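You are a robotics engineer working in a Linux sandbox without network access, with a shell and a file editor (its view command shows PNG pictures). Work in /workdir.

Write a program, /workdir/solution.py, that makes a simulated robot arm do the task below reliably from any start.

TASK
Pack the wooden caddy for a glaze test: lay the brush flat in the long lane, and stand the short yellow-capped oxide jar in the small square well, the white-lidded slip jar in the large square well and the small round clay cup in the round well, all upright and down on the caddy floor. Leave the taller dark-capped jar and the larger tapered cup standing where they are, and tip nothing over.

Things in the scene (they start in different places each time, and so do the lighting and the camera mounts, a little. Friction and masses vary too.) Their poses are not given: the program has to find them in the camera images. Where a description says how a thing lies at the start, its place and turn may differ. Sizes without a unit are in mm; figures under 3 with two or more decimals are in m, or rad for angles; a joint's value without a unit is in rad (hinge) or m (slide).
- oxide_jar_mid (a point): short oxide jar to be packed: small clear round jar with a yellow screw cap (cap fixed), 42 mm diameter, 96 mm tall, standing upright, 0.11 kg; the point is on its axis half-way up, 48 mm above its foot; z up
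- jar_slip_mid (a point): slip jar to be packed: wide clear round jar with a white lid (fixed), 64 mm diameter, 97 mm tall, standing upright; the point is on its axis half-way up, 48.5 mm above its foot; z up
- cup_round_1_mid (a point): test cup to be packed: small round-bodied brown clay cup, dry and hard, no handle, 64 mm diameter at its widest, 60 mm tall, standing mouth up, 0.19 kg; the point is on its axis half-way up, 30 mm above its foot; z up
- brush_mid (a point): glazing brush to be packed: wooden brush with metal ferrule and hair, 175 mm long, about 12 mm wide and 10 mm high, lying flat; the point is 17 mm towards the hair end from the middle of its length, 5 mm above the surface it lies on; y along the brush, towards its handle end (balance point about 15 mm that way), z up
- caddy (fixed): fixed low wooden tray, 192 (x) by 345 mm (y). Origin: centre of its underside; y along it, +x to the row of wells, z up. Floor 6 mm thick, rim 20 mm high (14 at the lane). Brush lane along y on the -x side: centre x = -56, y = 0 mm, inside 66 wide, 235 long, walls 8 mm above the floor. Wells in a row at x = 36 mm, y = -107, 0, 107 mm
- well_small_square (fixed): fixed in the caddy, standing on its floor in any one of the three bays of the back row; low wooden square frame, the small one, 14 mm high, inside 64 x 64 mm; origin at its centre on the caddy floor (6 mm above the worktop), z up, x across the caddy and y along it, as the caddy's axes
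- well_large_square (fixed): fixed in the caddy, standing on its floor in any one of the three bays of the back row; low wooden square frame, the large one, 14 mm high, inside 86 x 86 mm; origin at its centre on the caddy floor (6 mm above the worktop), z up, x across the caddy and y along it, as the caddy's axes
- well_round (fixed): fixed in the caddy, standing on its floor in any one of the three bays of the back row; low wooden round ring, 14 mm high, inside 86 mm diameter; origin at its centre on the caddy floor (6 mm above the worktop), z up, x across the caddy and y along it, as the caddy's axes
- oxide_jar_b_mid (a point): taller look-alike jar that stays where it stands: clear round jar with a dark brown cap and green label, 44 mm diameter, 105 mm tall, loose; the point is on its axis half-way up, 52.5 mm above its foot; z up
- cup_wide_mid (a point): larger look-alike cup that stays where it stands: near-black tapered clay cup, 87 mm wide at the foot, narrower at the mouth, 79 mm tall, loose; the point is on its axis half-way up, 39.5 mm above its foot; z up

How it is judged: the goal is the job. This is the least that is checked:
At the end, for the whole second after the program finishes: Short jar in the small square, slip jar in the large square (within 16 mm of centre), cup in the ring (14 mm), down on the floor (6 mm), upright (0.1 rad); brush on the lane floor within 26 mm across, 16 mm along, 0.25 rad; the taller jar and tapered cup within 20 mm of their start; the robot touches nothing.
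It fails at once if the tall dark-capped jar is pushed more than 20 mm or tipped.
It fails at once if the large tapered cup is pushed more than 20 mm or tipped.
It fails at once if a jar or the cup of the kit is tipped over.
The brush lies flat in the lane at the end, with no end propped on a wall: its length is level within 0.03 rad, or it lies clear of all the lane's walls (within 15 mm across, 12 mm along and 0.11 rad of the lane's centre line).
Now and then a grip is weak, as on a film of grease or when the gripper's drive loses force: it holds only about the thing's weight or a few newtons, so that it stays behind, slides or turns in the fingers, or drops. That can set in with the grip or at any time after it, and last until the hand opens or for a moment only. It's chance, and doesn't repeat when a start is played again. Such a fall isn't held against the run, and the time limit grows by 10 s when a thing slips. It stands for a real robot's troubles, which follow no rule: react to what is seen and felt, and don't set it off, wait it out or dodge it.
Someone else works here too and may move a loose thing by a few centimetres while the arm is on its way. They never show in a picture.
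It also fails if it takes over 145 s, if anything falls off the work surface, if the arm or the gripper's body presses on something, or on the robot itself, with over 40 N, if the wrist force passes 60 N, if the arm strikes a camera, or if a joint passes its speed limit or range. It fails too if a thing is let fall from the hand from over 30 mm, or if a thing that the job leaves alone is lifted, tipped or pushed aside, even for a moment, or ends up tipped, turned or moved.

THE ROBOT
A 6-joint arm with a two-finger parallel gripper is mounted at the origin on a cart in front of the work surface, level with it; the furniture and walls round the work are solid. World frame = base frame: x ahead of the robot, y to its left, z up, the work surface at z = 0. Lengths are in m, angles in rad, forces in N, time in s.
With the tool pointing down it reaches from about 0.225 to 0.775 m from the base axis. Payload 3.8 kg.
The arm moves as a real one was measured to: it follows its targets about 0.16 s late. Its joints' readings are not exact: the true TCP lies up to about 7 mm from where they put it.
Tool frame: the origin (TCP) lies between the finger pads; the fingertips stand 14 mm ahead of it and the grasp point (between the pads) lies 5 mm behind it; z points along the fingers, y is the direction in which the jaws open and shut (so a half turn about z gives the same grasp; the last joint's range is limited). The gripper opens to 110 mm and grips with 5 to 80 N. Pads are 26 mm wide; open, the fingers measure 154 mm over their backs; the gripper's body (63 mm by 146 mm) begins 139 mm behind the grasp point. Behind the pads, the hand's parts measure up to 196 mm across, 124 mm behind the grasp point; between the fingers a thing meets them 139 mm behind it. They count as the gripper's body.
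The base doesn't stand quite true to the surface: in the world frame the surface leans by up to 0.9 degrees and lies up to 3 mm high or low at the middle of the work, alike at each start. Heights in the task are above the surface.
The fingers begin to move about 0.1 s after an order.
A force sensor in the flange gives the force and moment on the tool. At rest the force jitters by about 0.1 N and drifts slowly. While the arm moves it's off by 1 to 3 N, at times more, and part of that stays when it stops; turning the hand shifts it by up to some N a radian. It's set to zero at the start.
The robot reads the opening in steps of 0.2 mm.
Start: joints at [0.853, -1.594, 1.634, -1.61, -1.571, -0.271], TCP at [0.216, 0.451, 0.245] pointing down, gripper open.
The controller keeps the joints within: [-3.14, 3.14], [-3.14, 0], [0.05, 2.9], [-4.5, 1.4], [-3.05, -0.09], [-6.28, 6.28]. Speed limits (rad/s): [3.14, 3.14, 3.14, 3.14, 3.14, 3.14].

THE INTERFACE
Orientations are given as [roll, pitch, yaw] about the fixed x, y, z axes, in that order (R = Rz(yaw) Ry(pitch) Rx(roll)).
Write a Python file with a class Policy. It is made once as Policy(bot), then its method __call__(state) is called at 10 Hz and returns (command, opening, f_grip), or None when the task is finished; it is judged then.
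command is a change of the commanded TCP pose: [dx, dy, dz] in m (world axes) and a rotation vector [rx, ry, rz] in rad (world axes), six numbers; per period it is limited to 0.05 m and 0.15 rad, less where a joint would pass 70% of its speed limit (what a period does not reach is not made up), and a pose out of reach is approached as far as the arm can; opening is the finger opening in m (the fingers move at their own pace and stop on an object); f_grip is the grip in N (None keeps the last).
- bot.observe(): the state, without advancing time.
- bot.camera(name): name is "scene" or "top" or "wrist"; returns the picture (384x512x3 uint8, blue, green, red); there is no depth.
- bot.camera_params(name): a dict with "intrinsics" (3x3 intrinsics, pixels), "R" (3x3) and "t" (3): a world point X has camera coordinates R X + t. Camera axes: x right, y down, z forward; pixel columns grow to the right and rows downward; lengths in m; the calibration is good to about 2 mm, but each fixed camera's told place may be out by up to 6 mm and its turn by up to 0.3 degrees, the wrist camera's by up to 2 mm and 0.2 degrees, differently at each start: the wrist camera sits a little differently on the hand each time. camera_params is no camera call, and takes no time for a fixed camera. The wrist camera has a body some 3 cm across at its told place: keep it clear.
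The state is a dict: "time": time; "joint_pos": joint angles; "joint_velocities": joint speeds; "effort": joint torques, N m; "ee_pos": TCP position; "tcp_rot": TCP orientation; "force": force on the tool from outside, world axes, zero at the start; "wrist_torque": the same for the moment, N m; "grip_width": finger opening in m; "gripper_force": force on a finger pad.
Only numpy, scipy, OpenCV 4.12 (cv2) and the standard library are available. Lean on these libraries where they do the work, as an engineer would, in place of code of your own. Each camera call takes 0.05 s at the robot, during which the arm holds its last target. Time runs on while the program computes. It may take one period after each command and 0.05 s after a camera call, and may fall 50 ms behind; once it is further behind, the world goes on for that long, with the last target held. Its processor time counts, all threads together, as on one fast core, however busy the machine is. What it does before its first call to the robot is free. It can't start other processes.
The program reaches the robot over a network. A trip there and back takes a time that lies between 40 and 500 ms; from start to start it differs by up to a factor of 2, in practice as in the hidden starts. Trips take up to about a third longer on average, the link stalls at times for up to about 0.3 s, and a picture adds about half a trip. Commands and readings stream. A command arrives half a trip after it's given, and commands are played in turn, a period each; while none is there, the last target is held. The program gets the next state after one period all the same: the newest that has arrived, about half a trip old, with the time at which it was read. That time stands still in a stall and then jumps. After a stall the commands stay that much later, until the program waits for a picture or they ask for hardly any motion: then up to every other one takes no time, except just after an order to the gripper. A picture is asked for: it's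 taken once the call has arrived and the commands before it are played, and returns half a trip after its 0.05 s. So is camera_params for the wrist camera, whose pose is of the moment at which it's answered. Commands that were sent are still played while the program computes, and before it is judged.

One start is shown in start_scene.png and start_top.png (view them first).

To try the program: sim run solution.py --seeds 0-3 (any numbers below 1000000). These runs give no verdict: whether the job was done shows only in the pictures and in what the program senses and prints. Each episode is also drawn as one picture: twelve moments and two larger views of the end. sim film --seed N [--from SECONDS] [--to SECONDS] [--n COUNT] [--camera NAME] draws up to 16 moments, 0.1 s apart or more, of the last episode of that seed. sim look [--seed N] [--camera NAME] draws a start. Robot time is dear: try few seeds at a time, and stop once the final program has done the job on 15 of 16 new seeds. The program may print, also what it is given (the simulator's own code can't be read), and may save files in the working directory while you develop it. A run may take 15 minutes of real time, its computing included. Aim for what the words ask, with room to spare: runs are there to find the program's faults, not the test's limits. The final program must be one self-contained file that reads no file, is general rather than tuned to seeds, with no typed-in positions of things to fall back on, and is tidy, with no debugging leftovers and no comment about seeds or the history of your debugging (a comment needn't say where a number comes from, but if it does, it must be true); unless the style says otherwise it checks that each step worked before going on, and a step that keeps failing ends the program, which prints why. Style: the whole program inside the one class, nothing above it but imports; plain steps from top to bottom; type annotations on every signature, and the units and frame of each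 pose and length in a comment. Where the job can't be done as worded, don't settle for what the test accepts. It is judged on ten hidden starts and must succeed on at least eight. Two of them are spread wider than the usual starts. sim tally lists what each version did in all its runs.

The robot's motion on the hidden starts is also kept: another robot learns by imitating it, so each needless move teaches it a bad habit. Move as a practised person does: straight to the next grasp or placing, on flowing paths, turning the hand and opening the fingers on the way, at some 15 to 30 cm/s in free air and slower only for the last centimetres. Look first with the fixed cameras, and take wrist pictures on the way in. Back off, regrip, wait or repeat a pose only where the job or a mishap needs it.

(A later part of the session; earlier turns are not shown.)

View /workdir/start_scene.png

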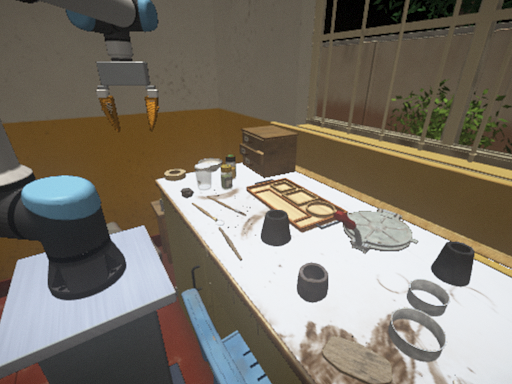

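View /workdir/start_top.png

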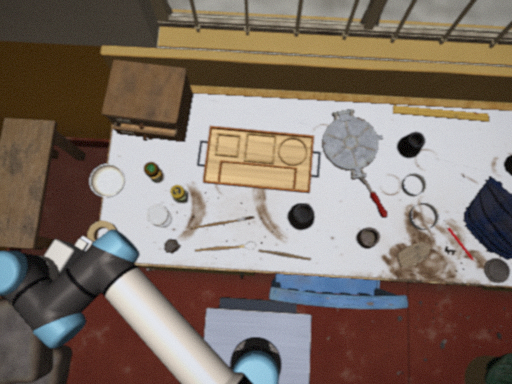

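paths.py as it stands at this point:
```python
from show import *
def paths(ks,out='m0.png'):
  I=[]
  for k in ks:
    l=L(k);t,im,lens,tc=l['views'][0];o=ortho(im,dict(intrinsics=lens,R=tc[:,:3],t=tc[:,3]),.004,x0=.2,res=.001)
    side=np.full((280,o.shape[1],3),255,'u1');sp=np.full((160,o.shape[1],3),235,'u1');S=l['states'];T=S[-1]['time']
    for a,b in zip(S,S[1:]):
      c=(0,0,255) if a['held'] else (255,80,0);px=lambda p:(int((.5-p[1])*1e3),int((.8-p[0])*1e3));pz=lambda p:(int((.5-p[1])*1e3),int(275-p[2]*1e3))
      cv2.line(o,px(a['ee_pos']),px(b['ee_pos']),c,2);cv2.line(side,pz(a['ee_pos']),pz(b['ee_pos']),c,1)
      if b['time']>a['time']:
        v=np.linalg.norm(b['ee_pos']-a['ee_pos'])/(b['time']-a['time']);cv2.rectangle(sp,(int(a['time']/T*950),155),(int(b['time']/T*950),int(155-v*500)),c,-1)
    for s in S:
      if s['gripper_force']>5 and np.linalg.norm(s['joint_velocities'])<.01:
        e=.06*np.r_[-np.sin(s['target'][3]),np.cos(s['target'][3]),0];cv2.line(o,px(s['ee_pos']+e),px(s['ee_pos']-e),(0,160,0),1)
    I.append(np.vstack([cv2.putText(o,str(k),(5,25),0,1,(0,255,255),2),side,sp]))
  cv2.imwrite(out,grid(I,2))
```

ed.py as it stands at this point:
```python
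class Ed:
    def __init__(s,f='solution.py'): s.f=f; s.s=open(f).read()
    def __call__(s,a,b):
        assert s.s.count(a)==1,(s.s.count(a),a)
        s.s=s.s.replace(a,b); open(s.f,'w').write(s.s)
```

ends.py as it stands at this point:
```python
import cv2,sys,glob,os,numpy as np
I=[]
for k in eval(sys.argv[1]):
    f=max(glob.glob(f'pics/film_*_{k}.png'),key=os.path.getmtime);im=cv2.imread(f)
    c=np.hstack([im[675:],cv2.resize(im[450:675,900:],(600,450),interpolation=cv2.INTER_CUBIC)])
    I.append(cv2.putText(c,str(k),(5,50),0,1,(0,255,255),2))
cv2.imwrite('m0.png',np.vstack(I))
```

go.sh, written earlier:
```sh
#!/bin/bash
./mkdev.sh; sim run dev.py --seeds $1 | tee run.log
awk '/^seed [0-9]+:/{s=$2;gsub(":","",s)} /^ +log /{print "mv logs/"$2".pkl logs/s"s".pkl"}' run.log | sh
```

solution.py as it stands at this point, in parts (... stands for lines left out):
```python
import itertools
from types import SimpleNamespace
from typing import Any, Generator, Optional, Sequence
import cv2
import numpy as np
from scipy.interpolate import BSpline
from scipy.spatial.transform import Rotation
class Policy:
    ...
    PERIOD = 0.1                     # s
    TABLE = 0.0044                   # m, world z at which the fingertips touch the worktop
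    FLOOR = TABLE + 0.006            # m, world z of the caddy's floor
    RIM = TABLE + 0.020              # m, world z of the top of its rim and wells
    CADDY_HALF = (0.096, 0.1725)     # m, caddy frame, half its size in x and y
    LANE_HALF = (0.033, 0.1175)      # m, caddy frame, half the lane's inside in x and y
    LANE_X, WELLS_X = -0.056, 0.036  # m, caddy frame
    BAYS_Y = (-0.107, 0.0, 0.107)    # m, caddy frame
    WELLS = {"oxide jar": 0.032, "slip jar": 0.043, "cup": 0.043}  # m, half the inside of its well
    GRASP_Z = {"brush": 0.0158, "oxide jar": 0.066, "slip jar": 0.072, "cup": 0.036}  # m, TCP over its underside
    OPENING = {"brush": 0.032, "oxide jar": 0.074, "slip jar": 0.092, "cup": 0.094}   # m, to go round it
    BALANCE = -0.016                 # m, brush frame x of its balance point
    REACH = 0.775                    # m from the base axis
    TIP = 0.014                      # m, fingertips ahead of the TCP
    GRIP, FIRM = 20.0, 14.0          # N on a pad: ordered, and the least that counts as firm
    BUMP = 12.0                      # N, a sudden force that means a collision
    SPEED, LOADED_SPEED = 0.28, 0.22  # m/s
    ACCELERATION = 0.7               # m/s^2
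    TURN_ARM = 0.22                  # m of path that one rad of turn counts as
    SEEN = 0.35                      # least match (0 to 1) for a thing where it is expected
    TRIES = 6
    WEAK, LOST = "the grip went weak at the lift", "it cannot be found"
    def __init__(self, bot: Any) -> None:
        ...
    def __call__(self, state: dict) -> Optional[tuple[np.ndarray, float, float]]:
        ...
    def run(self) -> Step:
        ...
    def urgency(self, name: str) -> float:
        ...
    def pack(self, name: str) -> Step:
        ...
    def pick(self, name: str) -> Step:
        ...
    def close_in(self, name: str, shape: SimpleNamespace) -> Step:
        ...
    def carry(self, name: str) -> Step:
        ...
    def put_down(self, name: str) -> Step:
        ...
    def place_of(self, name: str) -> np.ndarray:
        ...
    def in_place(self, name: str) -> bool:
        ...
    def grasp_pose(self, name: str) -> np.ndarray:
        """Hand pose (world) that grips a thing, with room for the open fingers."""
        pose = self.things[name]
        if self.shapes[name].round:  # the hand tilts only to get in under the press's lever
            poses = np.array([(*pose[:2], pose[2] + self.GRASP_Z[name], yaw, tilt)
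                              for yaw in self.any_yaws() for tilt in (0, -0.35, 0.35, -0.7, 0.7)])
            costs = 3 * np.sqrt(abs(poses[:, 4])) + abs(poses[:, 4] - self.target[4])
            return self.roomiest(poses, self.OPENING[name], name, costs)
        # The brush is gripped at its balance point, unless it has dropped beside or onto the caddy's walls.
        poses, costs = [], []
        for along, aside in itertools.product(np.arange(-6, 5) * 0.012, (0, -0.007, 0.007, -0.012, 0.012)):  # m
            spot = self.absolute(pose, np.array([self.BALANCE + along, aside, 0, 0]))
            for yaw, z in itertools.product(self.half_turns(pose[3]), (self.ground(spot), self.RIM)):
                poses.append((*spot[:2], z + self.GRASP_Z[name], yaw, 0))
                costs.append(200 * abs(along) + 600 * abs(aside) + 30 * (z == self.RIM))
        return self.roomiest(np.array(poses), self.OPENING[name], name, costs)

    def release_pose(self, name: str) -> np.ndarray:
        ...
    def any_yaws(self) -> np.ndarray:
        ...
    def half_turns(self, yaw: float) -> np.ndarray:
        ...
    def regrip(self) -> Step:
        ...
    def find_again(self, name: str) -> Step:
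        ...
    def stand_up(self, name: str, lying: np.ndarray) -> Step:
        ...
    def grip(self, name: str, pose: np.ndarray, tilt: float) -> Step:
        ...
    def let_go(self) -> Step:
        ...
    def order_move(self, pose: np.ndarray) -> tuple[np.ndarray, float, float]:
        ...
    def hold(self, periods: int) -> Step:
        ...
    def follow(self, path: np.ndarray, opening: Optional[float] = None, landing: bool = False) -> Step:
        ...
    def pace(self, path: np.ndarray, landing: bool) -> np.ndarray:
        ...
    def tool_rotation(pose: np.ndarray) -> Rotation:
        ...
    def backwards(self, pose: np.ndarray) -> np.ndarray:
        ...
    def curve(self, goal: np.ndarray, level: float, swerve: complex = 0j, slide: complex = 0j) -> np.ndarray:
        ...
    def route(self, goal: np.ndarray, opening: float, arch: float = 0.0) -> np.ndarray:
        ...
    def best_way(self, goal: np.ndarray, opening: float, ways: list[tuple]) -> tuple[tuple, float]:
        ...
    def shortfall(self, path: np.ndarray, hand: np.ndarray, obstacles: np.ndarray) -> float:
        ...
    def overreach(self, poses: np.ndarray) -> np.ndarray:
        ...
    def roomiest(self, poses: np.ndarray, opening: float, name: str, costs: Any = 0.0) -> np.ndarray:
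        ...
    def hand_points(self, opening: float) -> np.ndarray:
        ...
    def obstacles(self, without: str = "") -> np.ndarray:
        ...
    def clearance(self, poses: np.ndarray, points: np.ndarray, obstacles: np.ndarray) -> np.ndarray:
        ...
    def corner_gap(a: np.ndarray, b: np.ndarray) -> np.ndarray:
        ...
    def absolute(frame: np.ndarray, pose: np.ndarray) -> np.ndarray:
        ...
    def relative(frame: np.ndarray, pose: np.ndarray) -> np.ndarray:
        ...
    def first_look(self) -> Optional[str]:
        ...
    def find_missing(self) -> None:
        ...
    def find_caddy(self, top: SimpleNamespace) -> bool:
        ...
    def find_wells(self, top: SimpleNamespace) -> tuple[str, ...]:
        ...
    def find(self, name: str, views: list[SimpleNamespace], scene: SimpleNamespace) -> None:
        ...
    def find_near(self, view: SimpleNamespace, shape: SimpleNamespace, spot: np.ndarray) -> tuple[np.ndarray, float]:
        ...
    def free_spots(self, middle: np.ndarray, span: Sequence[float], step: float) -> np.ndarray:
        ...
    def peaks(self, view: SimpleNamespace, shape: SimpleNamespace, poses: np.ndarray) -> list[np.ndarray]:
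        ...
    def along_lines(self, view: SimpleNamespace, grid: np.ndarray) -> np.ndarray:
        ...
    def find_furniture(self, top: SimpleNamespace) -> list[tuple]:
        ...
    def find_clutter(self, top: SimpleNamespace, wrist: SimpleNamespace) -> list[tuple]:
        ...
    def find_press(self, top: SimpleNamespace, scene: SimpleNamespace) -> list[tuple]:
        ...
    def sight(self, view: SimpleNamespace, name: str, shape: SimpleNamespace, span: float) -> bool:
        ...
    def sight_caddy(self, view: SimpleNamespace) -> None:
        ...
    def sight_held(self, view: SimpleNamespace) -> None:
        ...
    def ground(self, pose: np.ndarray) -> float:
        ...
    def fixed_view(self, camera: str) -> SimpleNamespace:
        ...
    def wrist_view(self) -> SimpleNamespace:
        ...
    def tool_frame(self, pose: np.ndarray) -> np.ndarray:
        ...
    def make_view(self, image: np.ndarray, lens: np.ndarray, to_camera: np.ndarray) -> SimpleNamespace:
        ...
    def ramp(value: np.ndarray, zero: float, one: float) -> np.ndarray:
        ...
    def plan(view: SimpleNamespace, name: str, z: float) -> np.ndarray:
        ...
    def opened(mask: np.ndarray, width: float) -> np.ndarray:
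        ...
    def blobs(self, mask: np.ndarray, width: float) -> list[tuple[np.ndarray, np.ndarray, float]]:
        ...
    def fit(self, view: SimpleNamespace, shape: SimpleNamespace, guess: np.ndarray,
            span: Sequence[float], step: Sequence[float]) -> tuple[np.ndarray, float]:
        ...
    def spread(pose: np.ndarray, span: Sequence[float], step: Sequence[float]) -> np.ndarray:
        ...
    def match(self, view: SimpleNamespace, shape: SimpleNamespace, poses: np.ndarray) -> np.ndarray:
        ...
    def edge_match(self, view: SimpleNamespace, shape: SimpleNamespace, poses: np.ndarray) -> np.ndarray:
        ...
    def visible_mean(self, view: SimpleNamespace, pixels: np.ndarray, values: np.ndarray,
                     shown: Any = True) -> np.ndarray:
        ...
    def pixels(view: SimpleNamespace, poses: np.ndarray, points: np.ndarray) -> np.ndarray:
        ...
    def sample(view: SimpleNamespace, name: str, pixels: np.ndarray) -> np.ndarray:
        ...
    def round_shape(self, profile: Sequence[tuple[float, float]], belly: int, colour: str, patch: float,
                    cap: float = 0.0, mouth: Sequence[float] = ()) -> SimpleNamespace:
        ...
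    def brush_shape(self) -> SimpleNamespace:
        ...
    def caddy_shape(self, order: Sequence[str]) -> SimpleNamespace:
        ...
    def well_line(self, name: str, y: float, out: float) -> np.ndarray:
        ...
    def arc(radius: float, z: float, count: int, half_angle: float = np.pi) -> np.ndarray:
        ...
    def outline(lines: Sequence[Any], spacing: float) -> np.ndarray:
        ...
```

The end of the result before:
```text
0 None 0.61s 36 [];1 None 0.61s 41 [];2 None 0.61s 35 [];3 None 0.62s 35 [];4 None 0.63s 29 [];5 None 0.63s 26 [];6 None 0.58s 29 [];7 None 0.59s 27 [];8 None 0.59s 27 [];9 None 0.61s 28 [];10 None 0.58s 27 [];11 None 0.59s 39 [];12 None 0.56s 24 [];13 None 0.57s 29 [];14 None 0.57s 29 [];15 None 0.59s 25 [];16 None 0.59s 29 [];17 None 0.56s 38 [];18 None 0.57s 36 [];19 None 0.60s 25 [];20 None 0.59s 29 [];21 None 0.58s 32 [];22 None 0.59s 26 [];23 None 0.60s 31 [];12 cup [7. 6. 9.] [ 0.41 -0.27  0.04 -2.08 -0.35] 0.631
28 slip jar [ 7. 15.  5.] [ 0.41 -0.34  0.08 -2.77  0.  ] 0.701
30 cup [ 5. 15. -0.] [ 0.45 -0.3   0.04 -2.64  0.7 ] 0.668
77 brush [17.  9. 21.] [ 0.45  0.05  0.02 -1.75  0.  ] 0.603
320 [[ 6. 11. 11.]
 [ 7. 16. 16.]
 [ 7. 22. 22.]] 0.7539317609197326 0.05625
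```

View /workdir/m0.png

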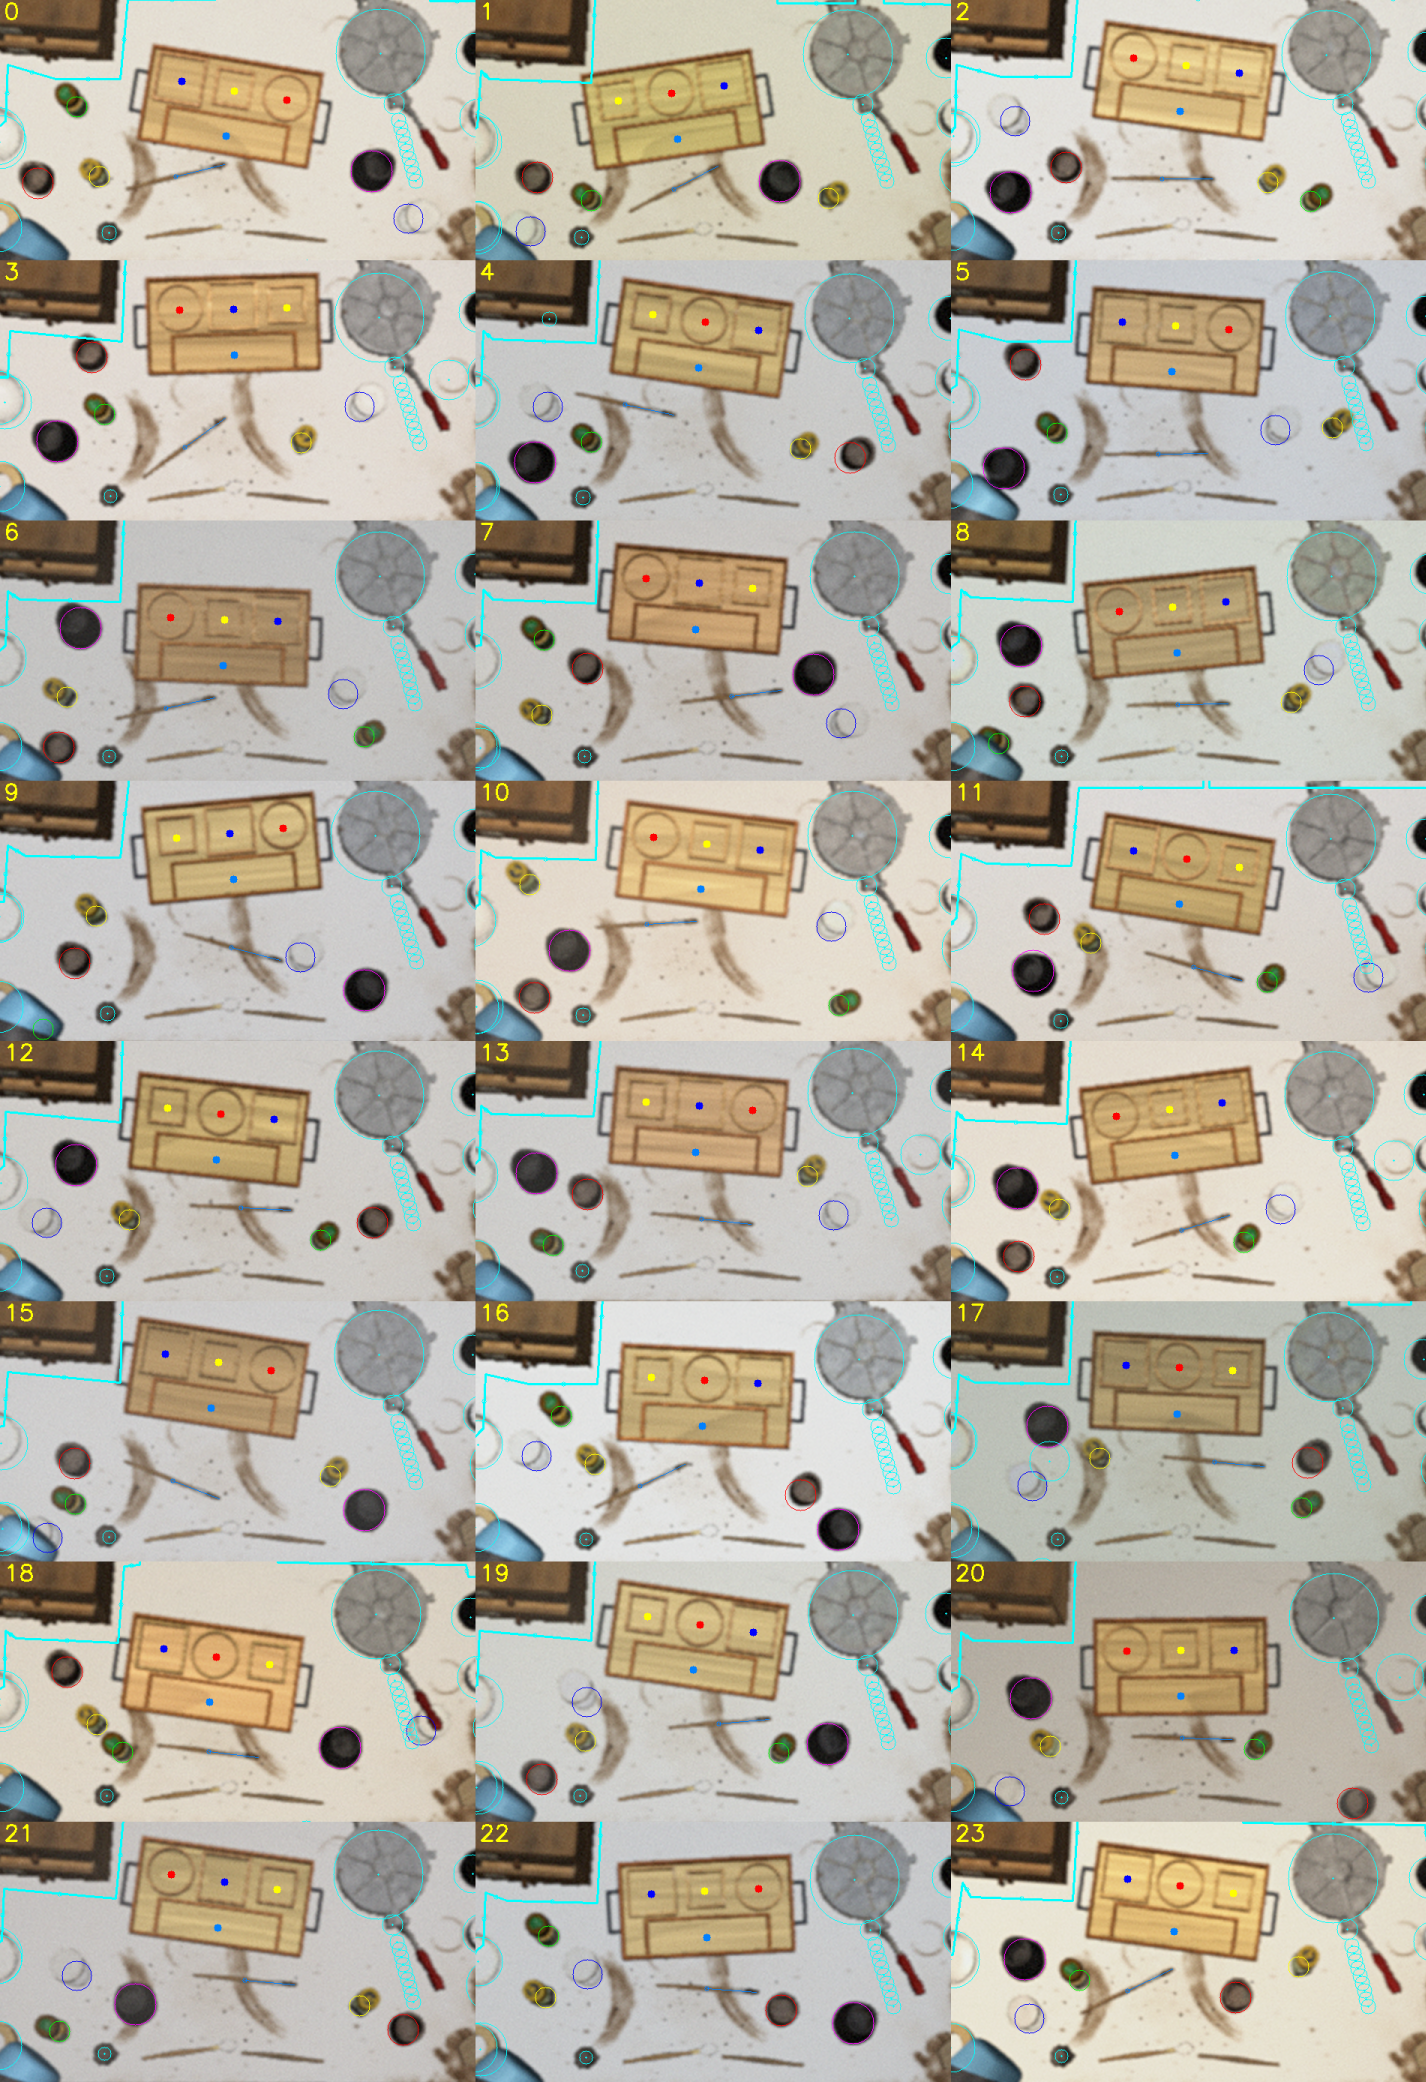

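```bash
cd /workdir && export OMP_NUM_THREADS=1; ./go.sh 206-206; ./go.sh 1-1; ./go.sh 3-3; python3 -c "
from paths import *
paths((206,1,3),'m0.png')
for k in (206,1,3):
    l=L(k);print(k,[(round(s['time'],1),round(s['cpu'],2)) for s in l['states'] if s['cpu']>.08], max(abs(s['target'][4]) for s in l['states']))
"
```

View /workdir/m0.png

```text
seed 206: ran (34.19 s, 0.74 s of it while the program computed)
  peaks (forces smoothed over 0.04 s; joint_speed as a share of its limit): {'wrist_N': 4.95, 'joint_speed': 0.26}; upsets: ['oxide_jar was moved 22 mm at 9.4 s']
  printed:
    7.7 s, brush: packed, 1 mm from the middle of its place
    15.6 s, oxide jar: packed, 1 mm from the middle of its place
    24.1 s, cup: packed, 1 mm from the middle of its place
    31.9 s, slip jar: packed, 1 mm from the middle of its place
    Packed: each thing was seen in its place.
    log 27633401
seed 206 drawn, picture: /workdir/pics/film_88_206.png
1 run
seed 1: ran (33.93 s, 0.77 s of it while the program computed)
  peaks (forces smoothed over 0.04 s; joint_speed as a share of its limit): {'wrist_N': 4.92, 'joint_speed': 0.36}
  printed:
    7.6 s, brush: packed, 4 mm from the middle of its place
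    14.8 s, cup: packed, 1 mm from the middle of its place
    23.3 s, oxide jar: packed, 0 mm from the middle of its place
    31.7 s, slip jar: packed, 1 mm from the middle of its place
    Packed: each thing was seen in its place.
    log 27666985
seed 1 drawn, picture: /workdir/pics/film_89_1.png
1 run
seed 3: ran (33.44 s, 0.75 s of it while the program computed)
  peaks (forces smoothed over 0.04 s; joint_speed as a share of its limit): {'wrist_N': 5.42, 'joint_speed': 0.38}; upsets: ['oxide_jar was moved 25 mm at 3.1 s']
  printed:
    8.1 s, brush: packed, 2 mm from the middle of its place
    15.2 s, oxide jar: packed, 1 mm from the middle of its place
    22.3 s, slip jar: packed, 1 mm from the middle of its place
    31.1 s, cup: packed, 2 mm from the middle of its place
    Packed: each thing was seen in its place.
    log 27700037
seed 3 drawn, picture: /workdir/pics/film_90_3.png
1 run
206 [(0.0, 0.71)] 0.0
1 [(0.0, 0.69)] 0.0
3 [(0.0, 0.65)] 0.35000000000000003
```

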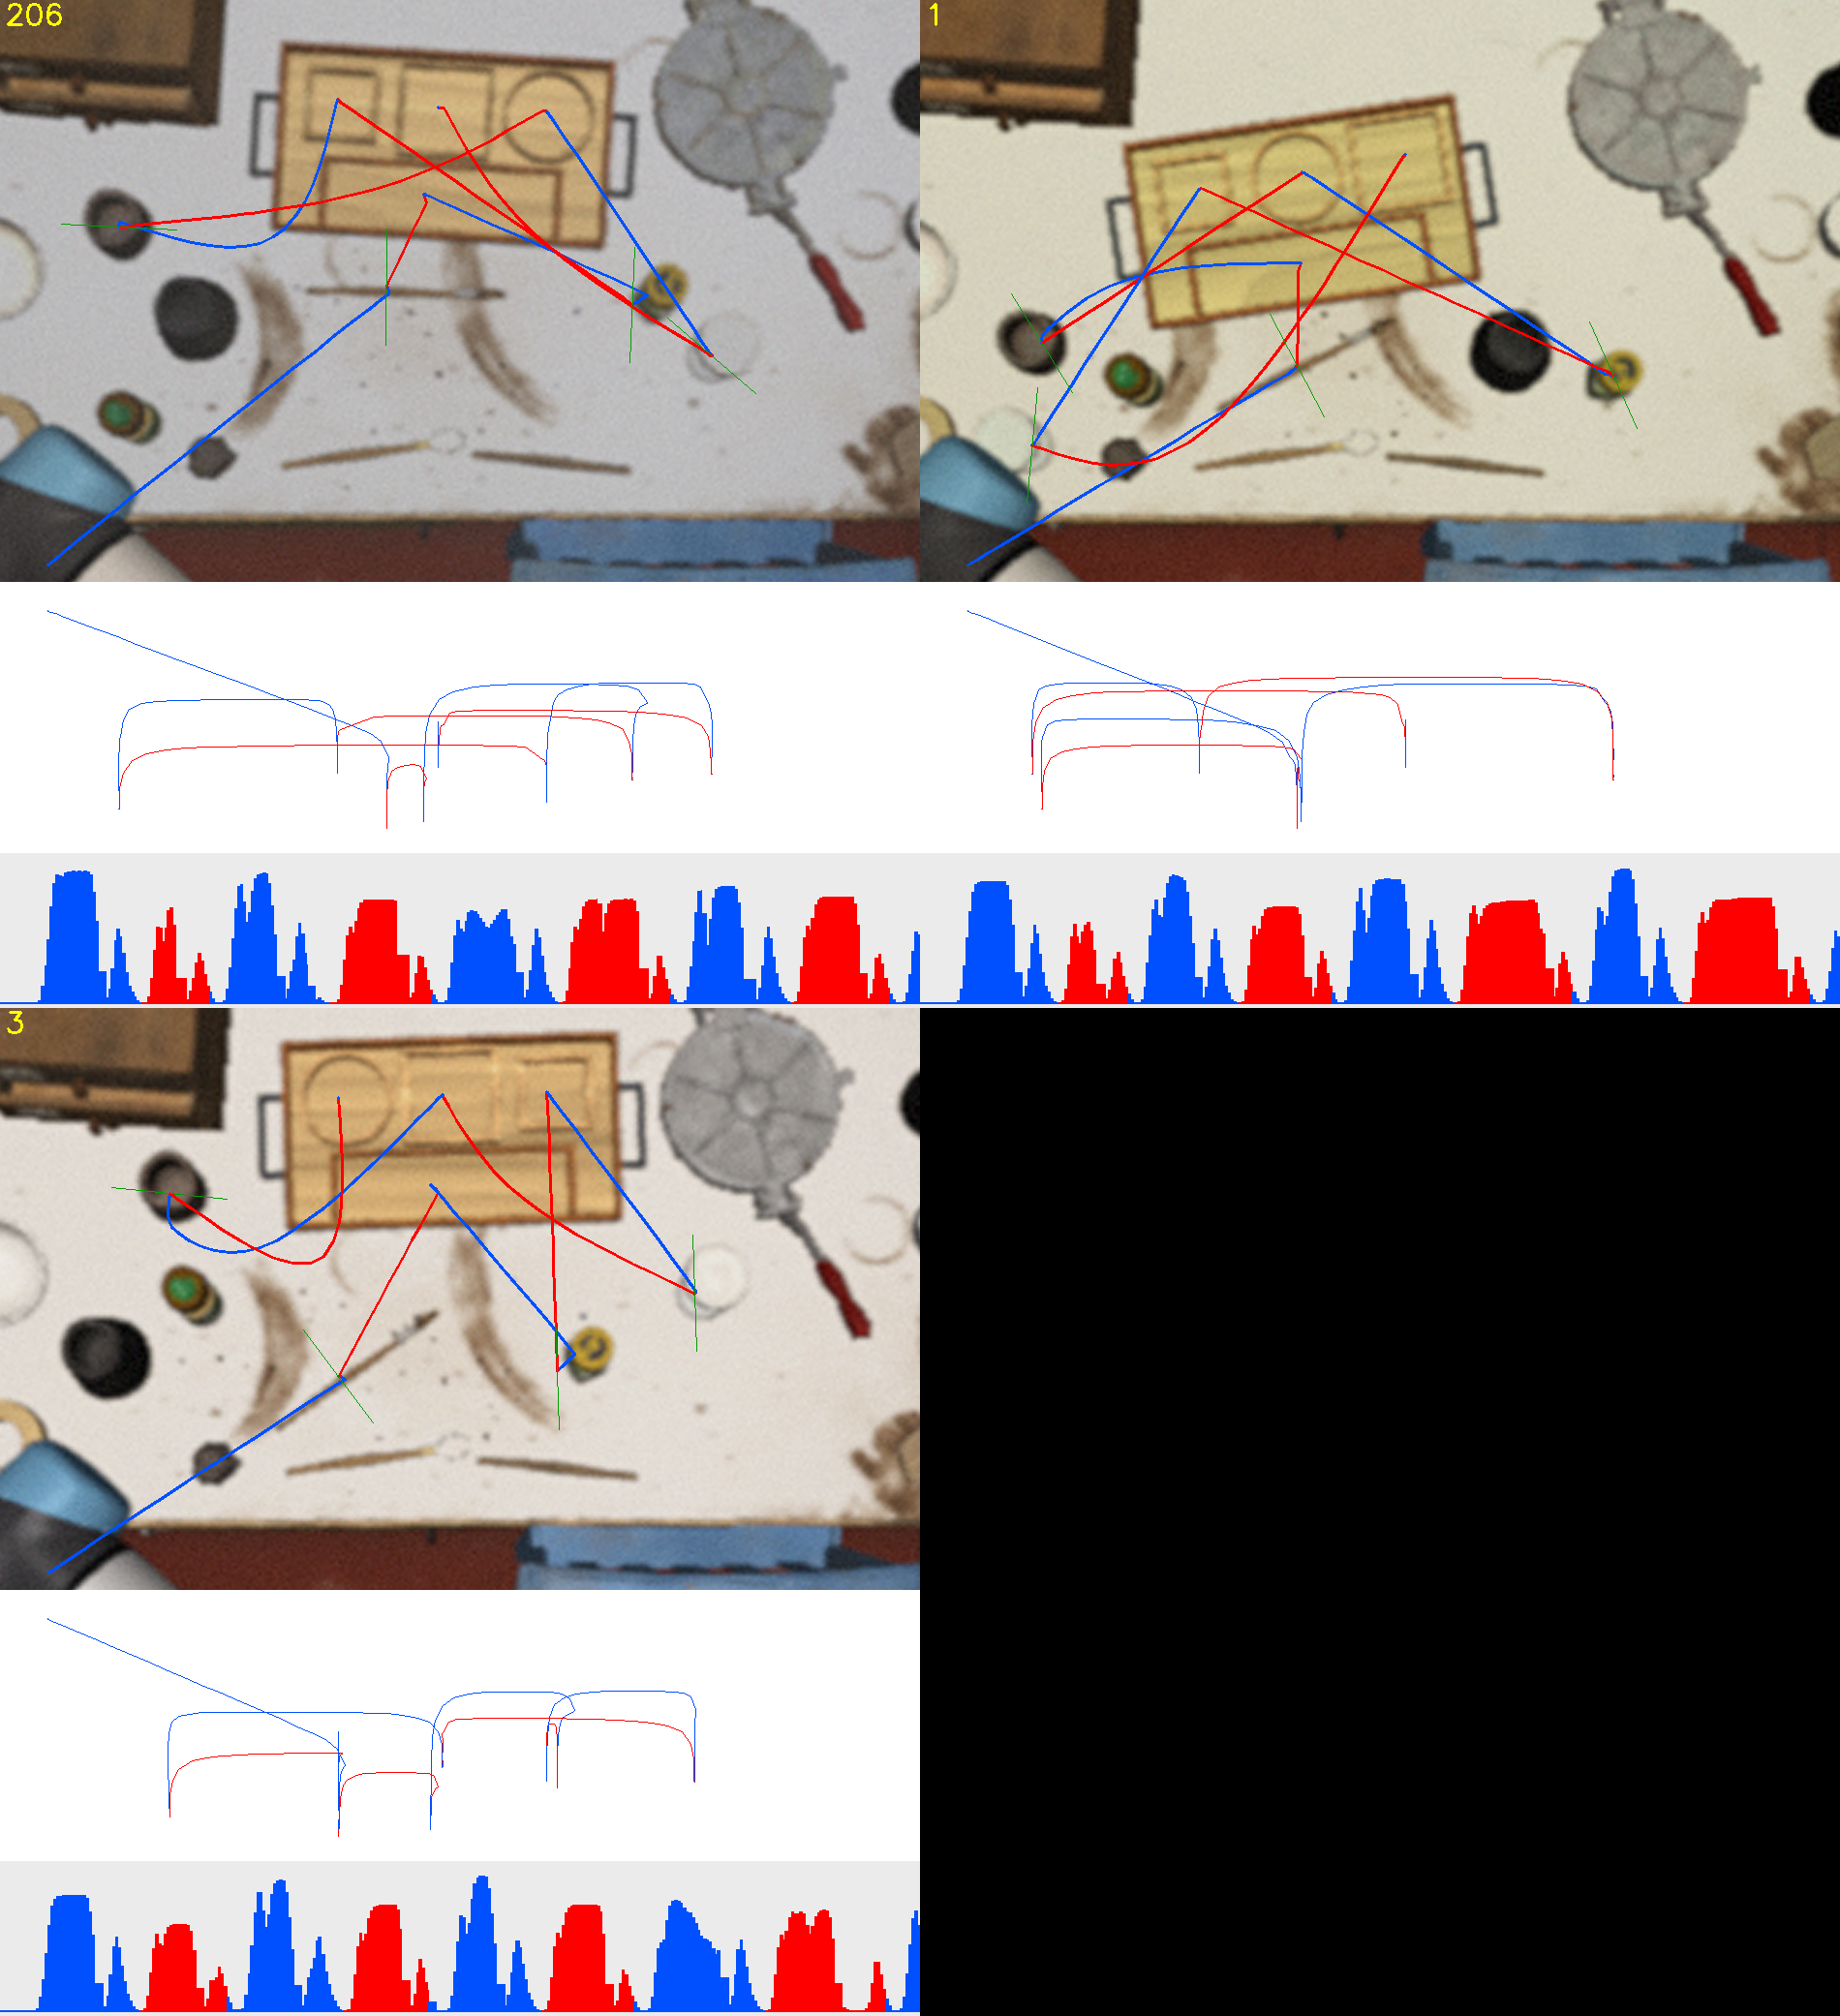

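```bash
cd /workdir && python3 - <<'E'
from ed import Ed
rep=Ed()
rep("# the hand tilts only to get in under the press's lever","# the hand tilts only where it lacks room upright")
E
grep -n '#' solution.py | sed 's/^\([0-9]*\):.*# /\1: /' | awk 'length>32' | head -90; awk 'length>122' solution.py; python3 - <<'E'
import ast
t=ast.parse(open('/workdir/solution.py').read())
print([type(n).__name__ for n in t.body])
src=open('/workdir/solution.py').read()
for f in ast.walk(t):
    if isinstance(f,ast.FunctionDef):
        if f.returns is None or any(a.annotation is None for a in f.args.args if a.arg!='self'): print('unannotated',f.name)
        if src.count('self.'+f.name)==0: print('unused',f.name)
import re
for m in re.findall(r'^            "(\w+)": [a-z(1]',src,re.M):
    if src.count(f'"{m}"')<2: print('unused map',m)
E
md5sum solution.py; sim run solution.py --seeds 300-303 && python3 ends.py 'range(300,304)'
```

View /workdir/m0.png

```text
23: A step yields one (command, opening, grip) a period and returns its trouble, or None.
27: m, world z at which the fingertips touch the worktop
28: m, world z of the caddy's floor
29: m, world z of the top of its rim and wells
30: m, caddy frame, half its size in x and y
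31: m, caddy frame, half the lane's inside in x and y
34: m, half the inside of its well
37: m, brush frame x of its balance point
39: m, fingertips ahead of the TCP
40: N on a pad: ordered, and the least that counts as firm
41: N, a sudden force that means a collision
44: m of path that one rad of turn counts as
45: least match (0 to 1) for a thing where it is expected
63: poses (world) of the things whose place is known
64: what the wrist camera has seen from close by
66: m, room sought round the hand and its load; more after a bump
75: ---------------------------------------------------------------- the job
181: the hand tilts only where it lacks room upright
186: The brush is gripped at its balance point, unless it has dropped beside or onto the caddy's walls.
214: ---------------------------------------------------------------- mishaps
220: it may have stayed behind, under the fingertips
264: of the hand, once the thing is upright
281: ---------------------------------------------------------------- the fingers
314: ---------------------------------------------------------------- moving
342: the arm is over two periods behind its orders
375: ---------------------------------------------------------------- keeping clear
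401: Go over or round what is in the way. If that leaves too little room, first slide out from under it.
422: each from its end to the middle
459: Cross-sections from the fingertips to the wrist: x and y either side of the middle, and z.
477: caddy frame: x, y, half x, half y, height
479: the caddy's end, its handle, the lane's end
521: ---------------------------------------------------------------- looking
526: the last hand pose and opening (m) ordered
530: m, from the camera's frame to the tool's
598: a fallen jar lies on the walls
636: over the pale rim of an open drawer
641: knobs stand out towards the robot
648: m: centre (world), radius, top z
714: reckoned low: better a hair's drop than a push
722: ---------------------------------------------------------------- pictures
734: the arm is still closing in, and the reading is the later
749: pixels, on the worktop below the camera
754: Edges are complex: twice the gradient's angle, and a size near 1 however faint they are.
807: ---------------------------------------------------------------- matching shapes to pictures
840: it faces the camera, and its top hides some of the outline below
843: of the way to the camera, level with the top
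874: ---------------------------------------------------------------- shapes (m, each in its own frame)
['Import', 'ImportFrom', 'ImportFrom', 'Import', 'Import', 'ImportFrom', 'ImportFrom', 'ClassDef']
unused __init__
unused __call__
355b548c12566f4f4e65f5b0efac2ee6  solution.py
seed 300: ran (33.3 s, 0.77 s of it while the program computed)
  peaks (forces smoothed over 0.04 s; joint_speed as a share of its limit): {'wrist_N': 4.09, 'joint_speed': 0.26}; upsets: ['oxide_jar was moved 15 mm at 4.1 s']
  printed:
    7.4 s, brush: packed, 2 mm from the middle of its place
    14.6 s, oxide jar: packed, 0 mm from the middle of its place
    22.6 s, slip jar: packed, 1 mm from the middle of its place
    31.0 s, cup: packed, 1 mm from the middle of its place
    Packed: each thing was seen in its place.
seed 301: ran (32.87 s, 0.81 s of it while the program computed)
  peaks (forces smoothed over 0.04 s; joint_speed as a share of its limit): {'wrist_N': 4.46, 'joint_speed': 0.28}; upsets: ['oxide_jar was moved 23 mm at 3.8 s']
  printed:
    7.5 s, brush: packed, 8 mm from the middle of its place
    14.6 s, cup: packed, 1 mm from the middle of its place
    22.8 s, slip jar: packed, 1 mm from the middle of its place
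    30.7 s, oxide jar: packed, 2 mm from the middle of its place
    Packed: each thing was seen in its place.
seed 302: ran (34.97 s, 0.81 s of it while the program computed)
  peaks (forces smoothed over 0.04 s; joint_speed as a share of its limit): {'wrist_N': 21.57, 'joint_speed': 0.26}; upsets: ['oxide_jar was moved 35 mm at 10.8 s']
  printed:
    5.0 s, brush: the grip went weak at the lift
    9.3 s, brush: packed, 0 mm from the middle of its place
    16.2 s, slip jar: packed, 1 mm from the middle of its place
    23.1 s, cup: packed, 1 mm from the middle of its place
    27.6 s, oxide jar: the grip went weak at the lift
    32.8 s, oxide jar: packed, 1 mm from the middle of its place
    Packed: each thing was seen in its place.
seed 303: ran (32.87 s, 0.77 s of it while the program computed)
  peaks (forces smoothed over 0.04 s; joint_speed as a share of its limit): {'wrist_N': 4.03, 'joint_speed': 0.32}
  printed:
    7.8 s, brush: packed, 3 mm from the middle of its place
    15.0 s, oxide jar: packed, 0 mm from the middle of its place
    22.3 s, cup: packed, 1 mm from the middle of its place
    30.6 s, slip jar: packed, 1 mm from the middle of its place
    Packed: each thing was seen in its place.
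seed 300 drawn, picture: /workdir/pics/film_94_300.png
seed 301 drawn, picture: /workdir/pics/film_94_301.png
seed 302 drawn, picture: /workdir/pics/film_94_302.png
seed 303 drawn, picture: /workdir/pics/film_94_303.png
4 run
```

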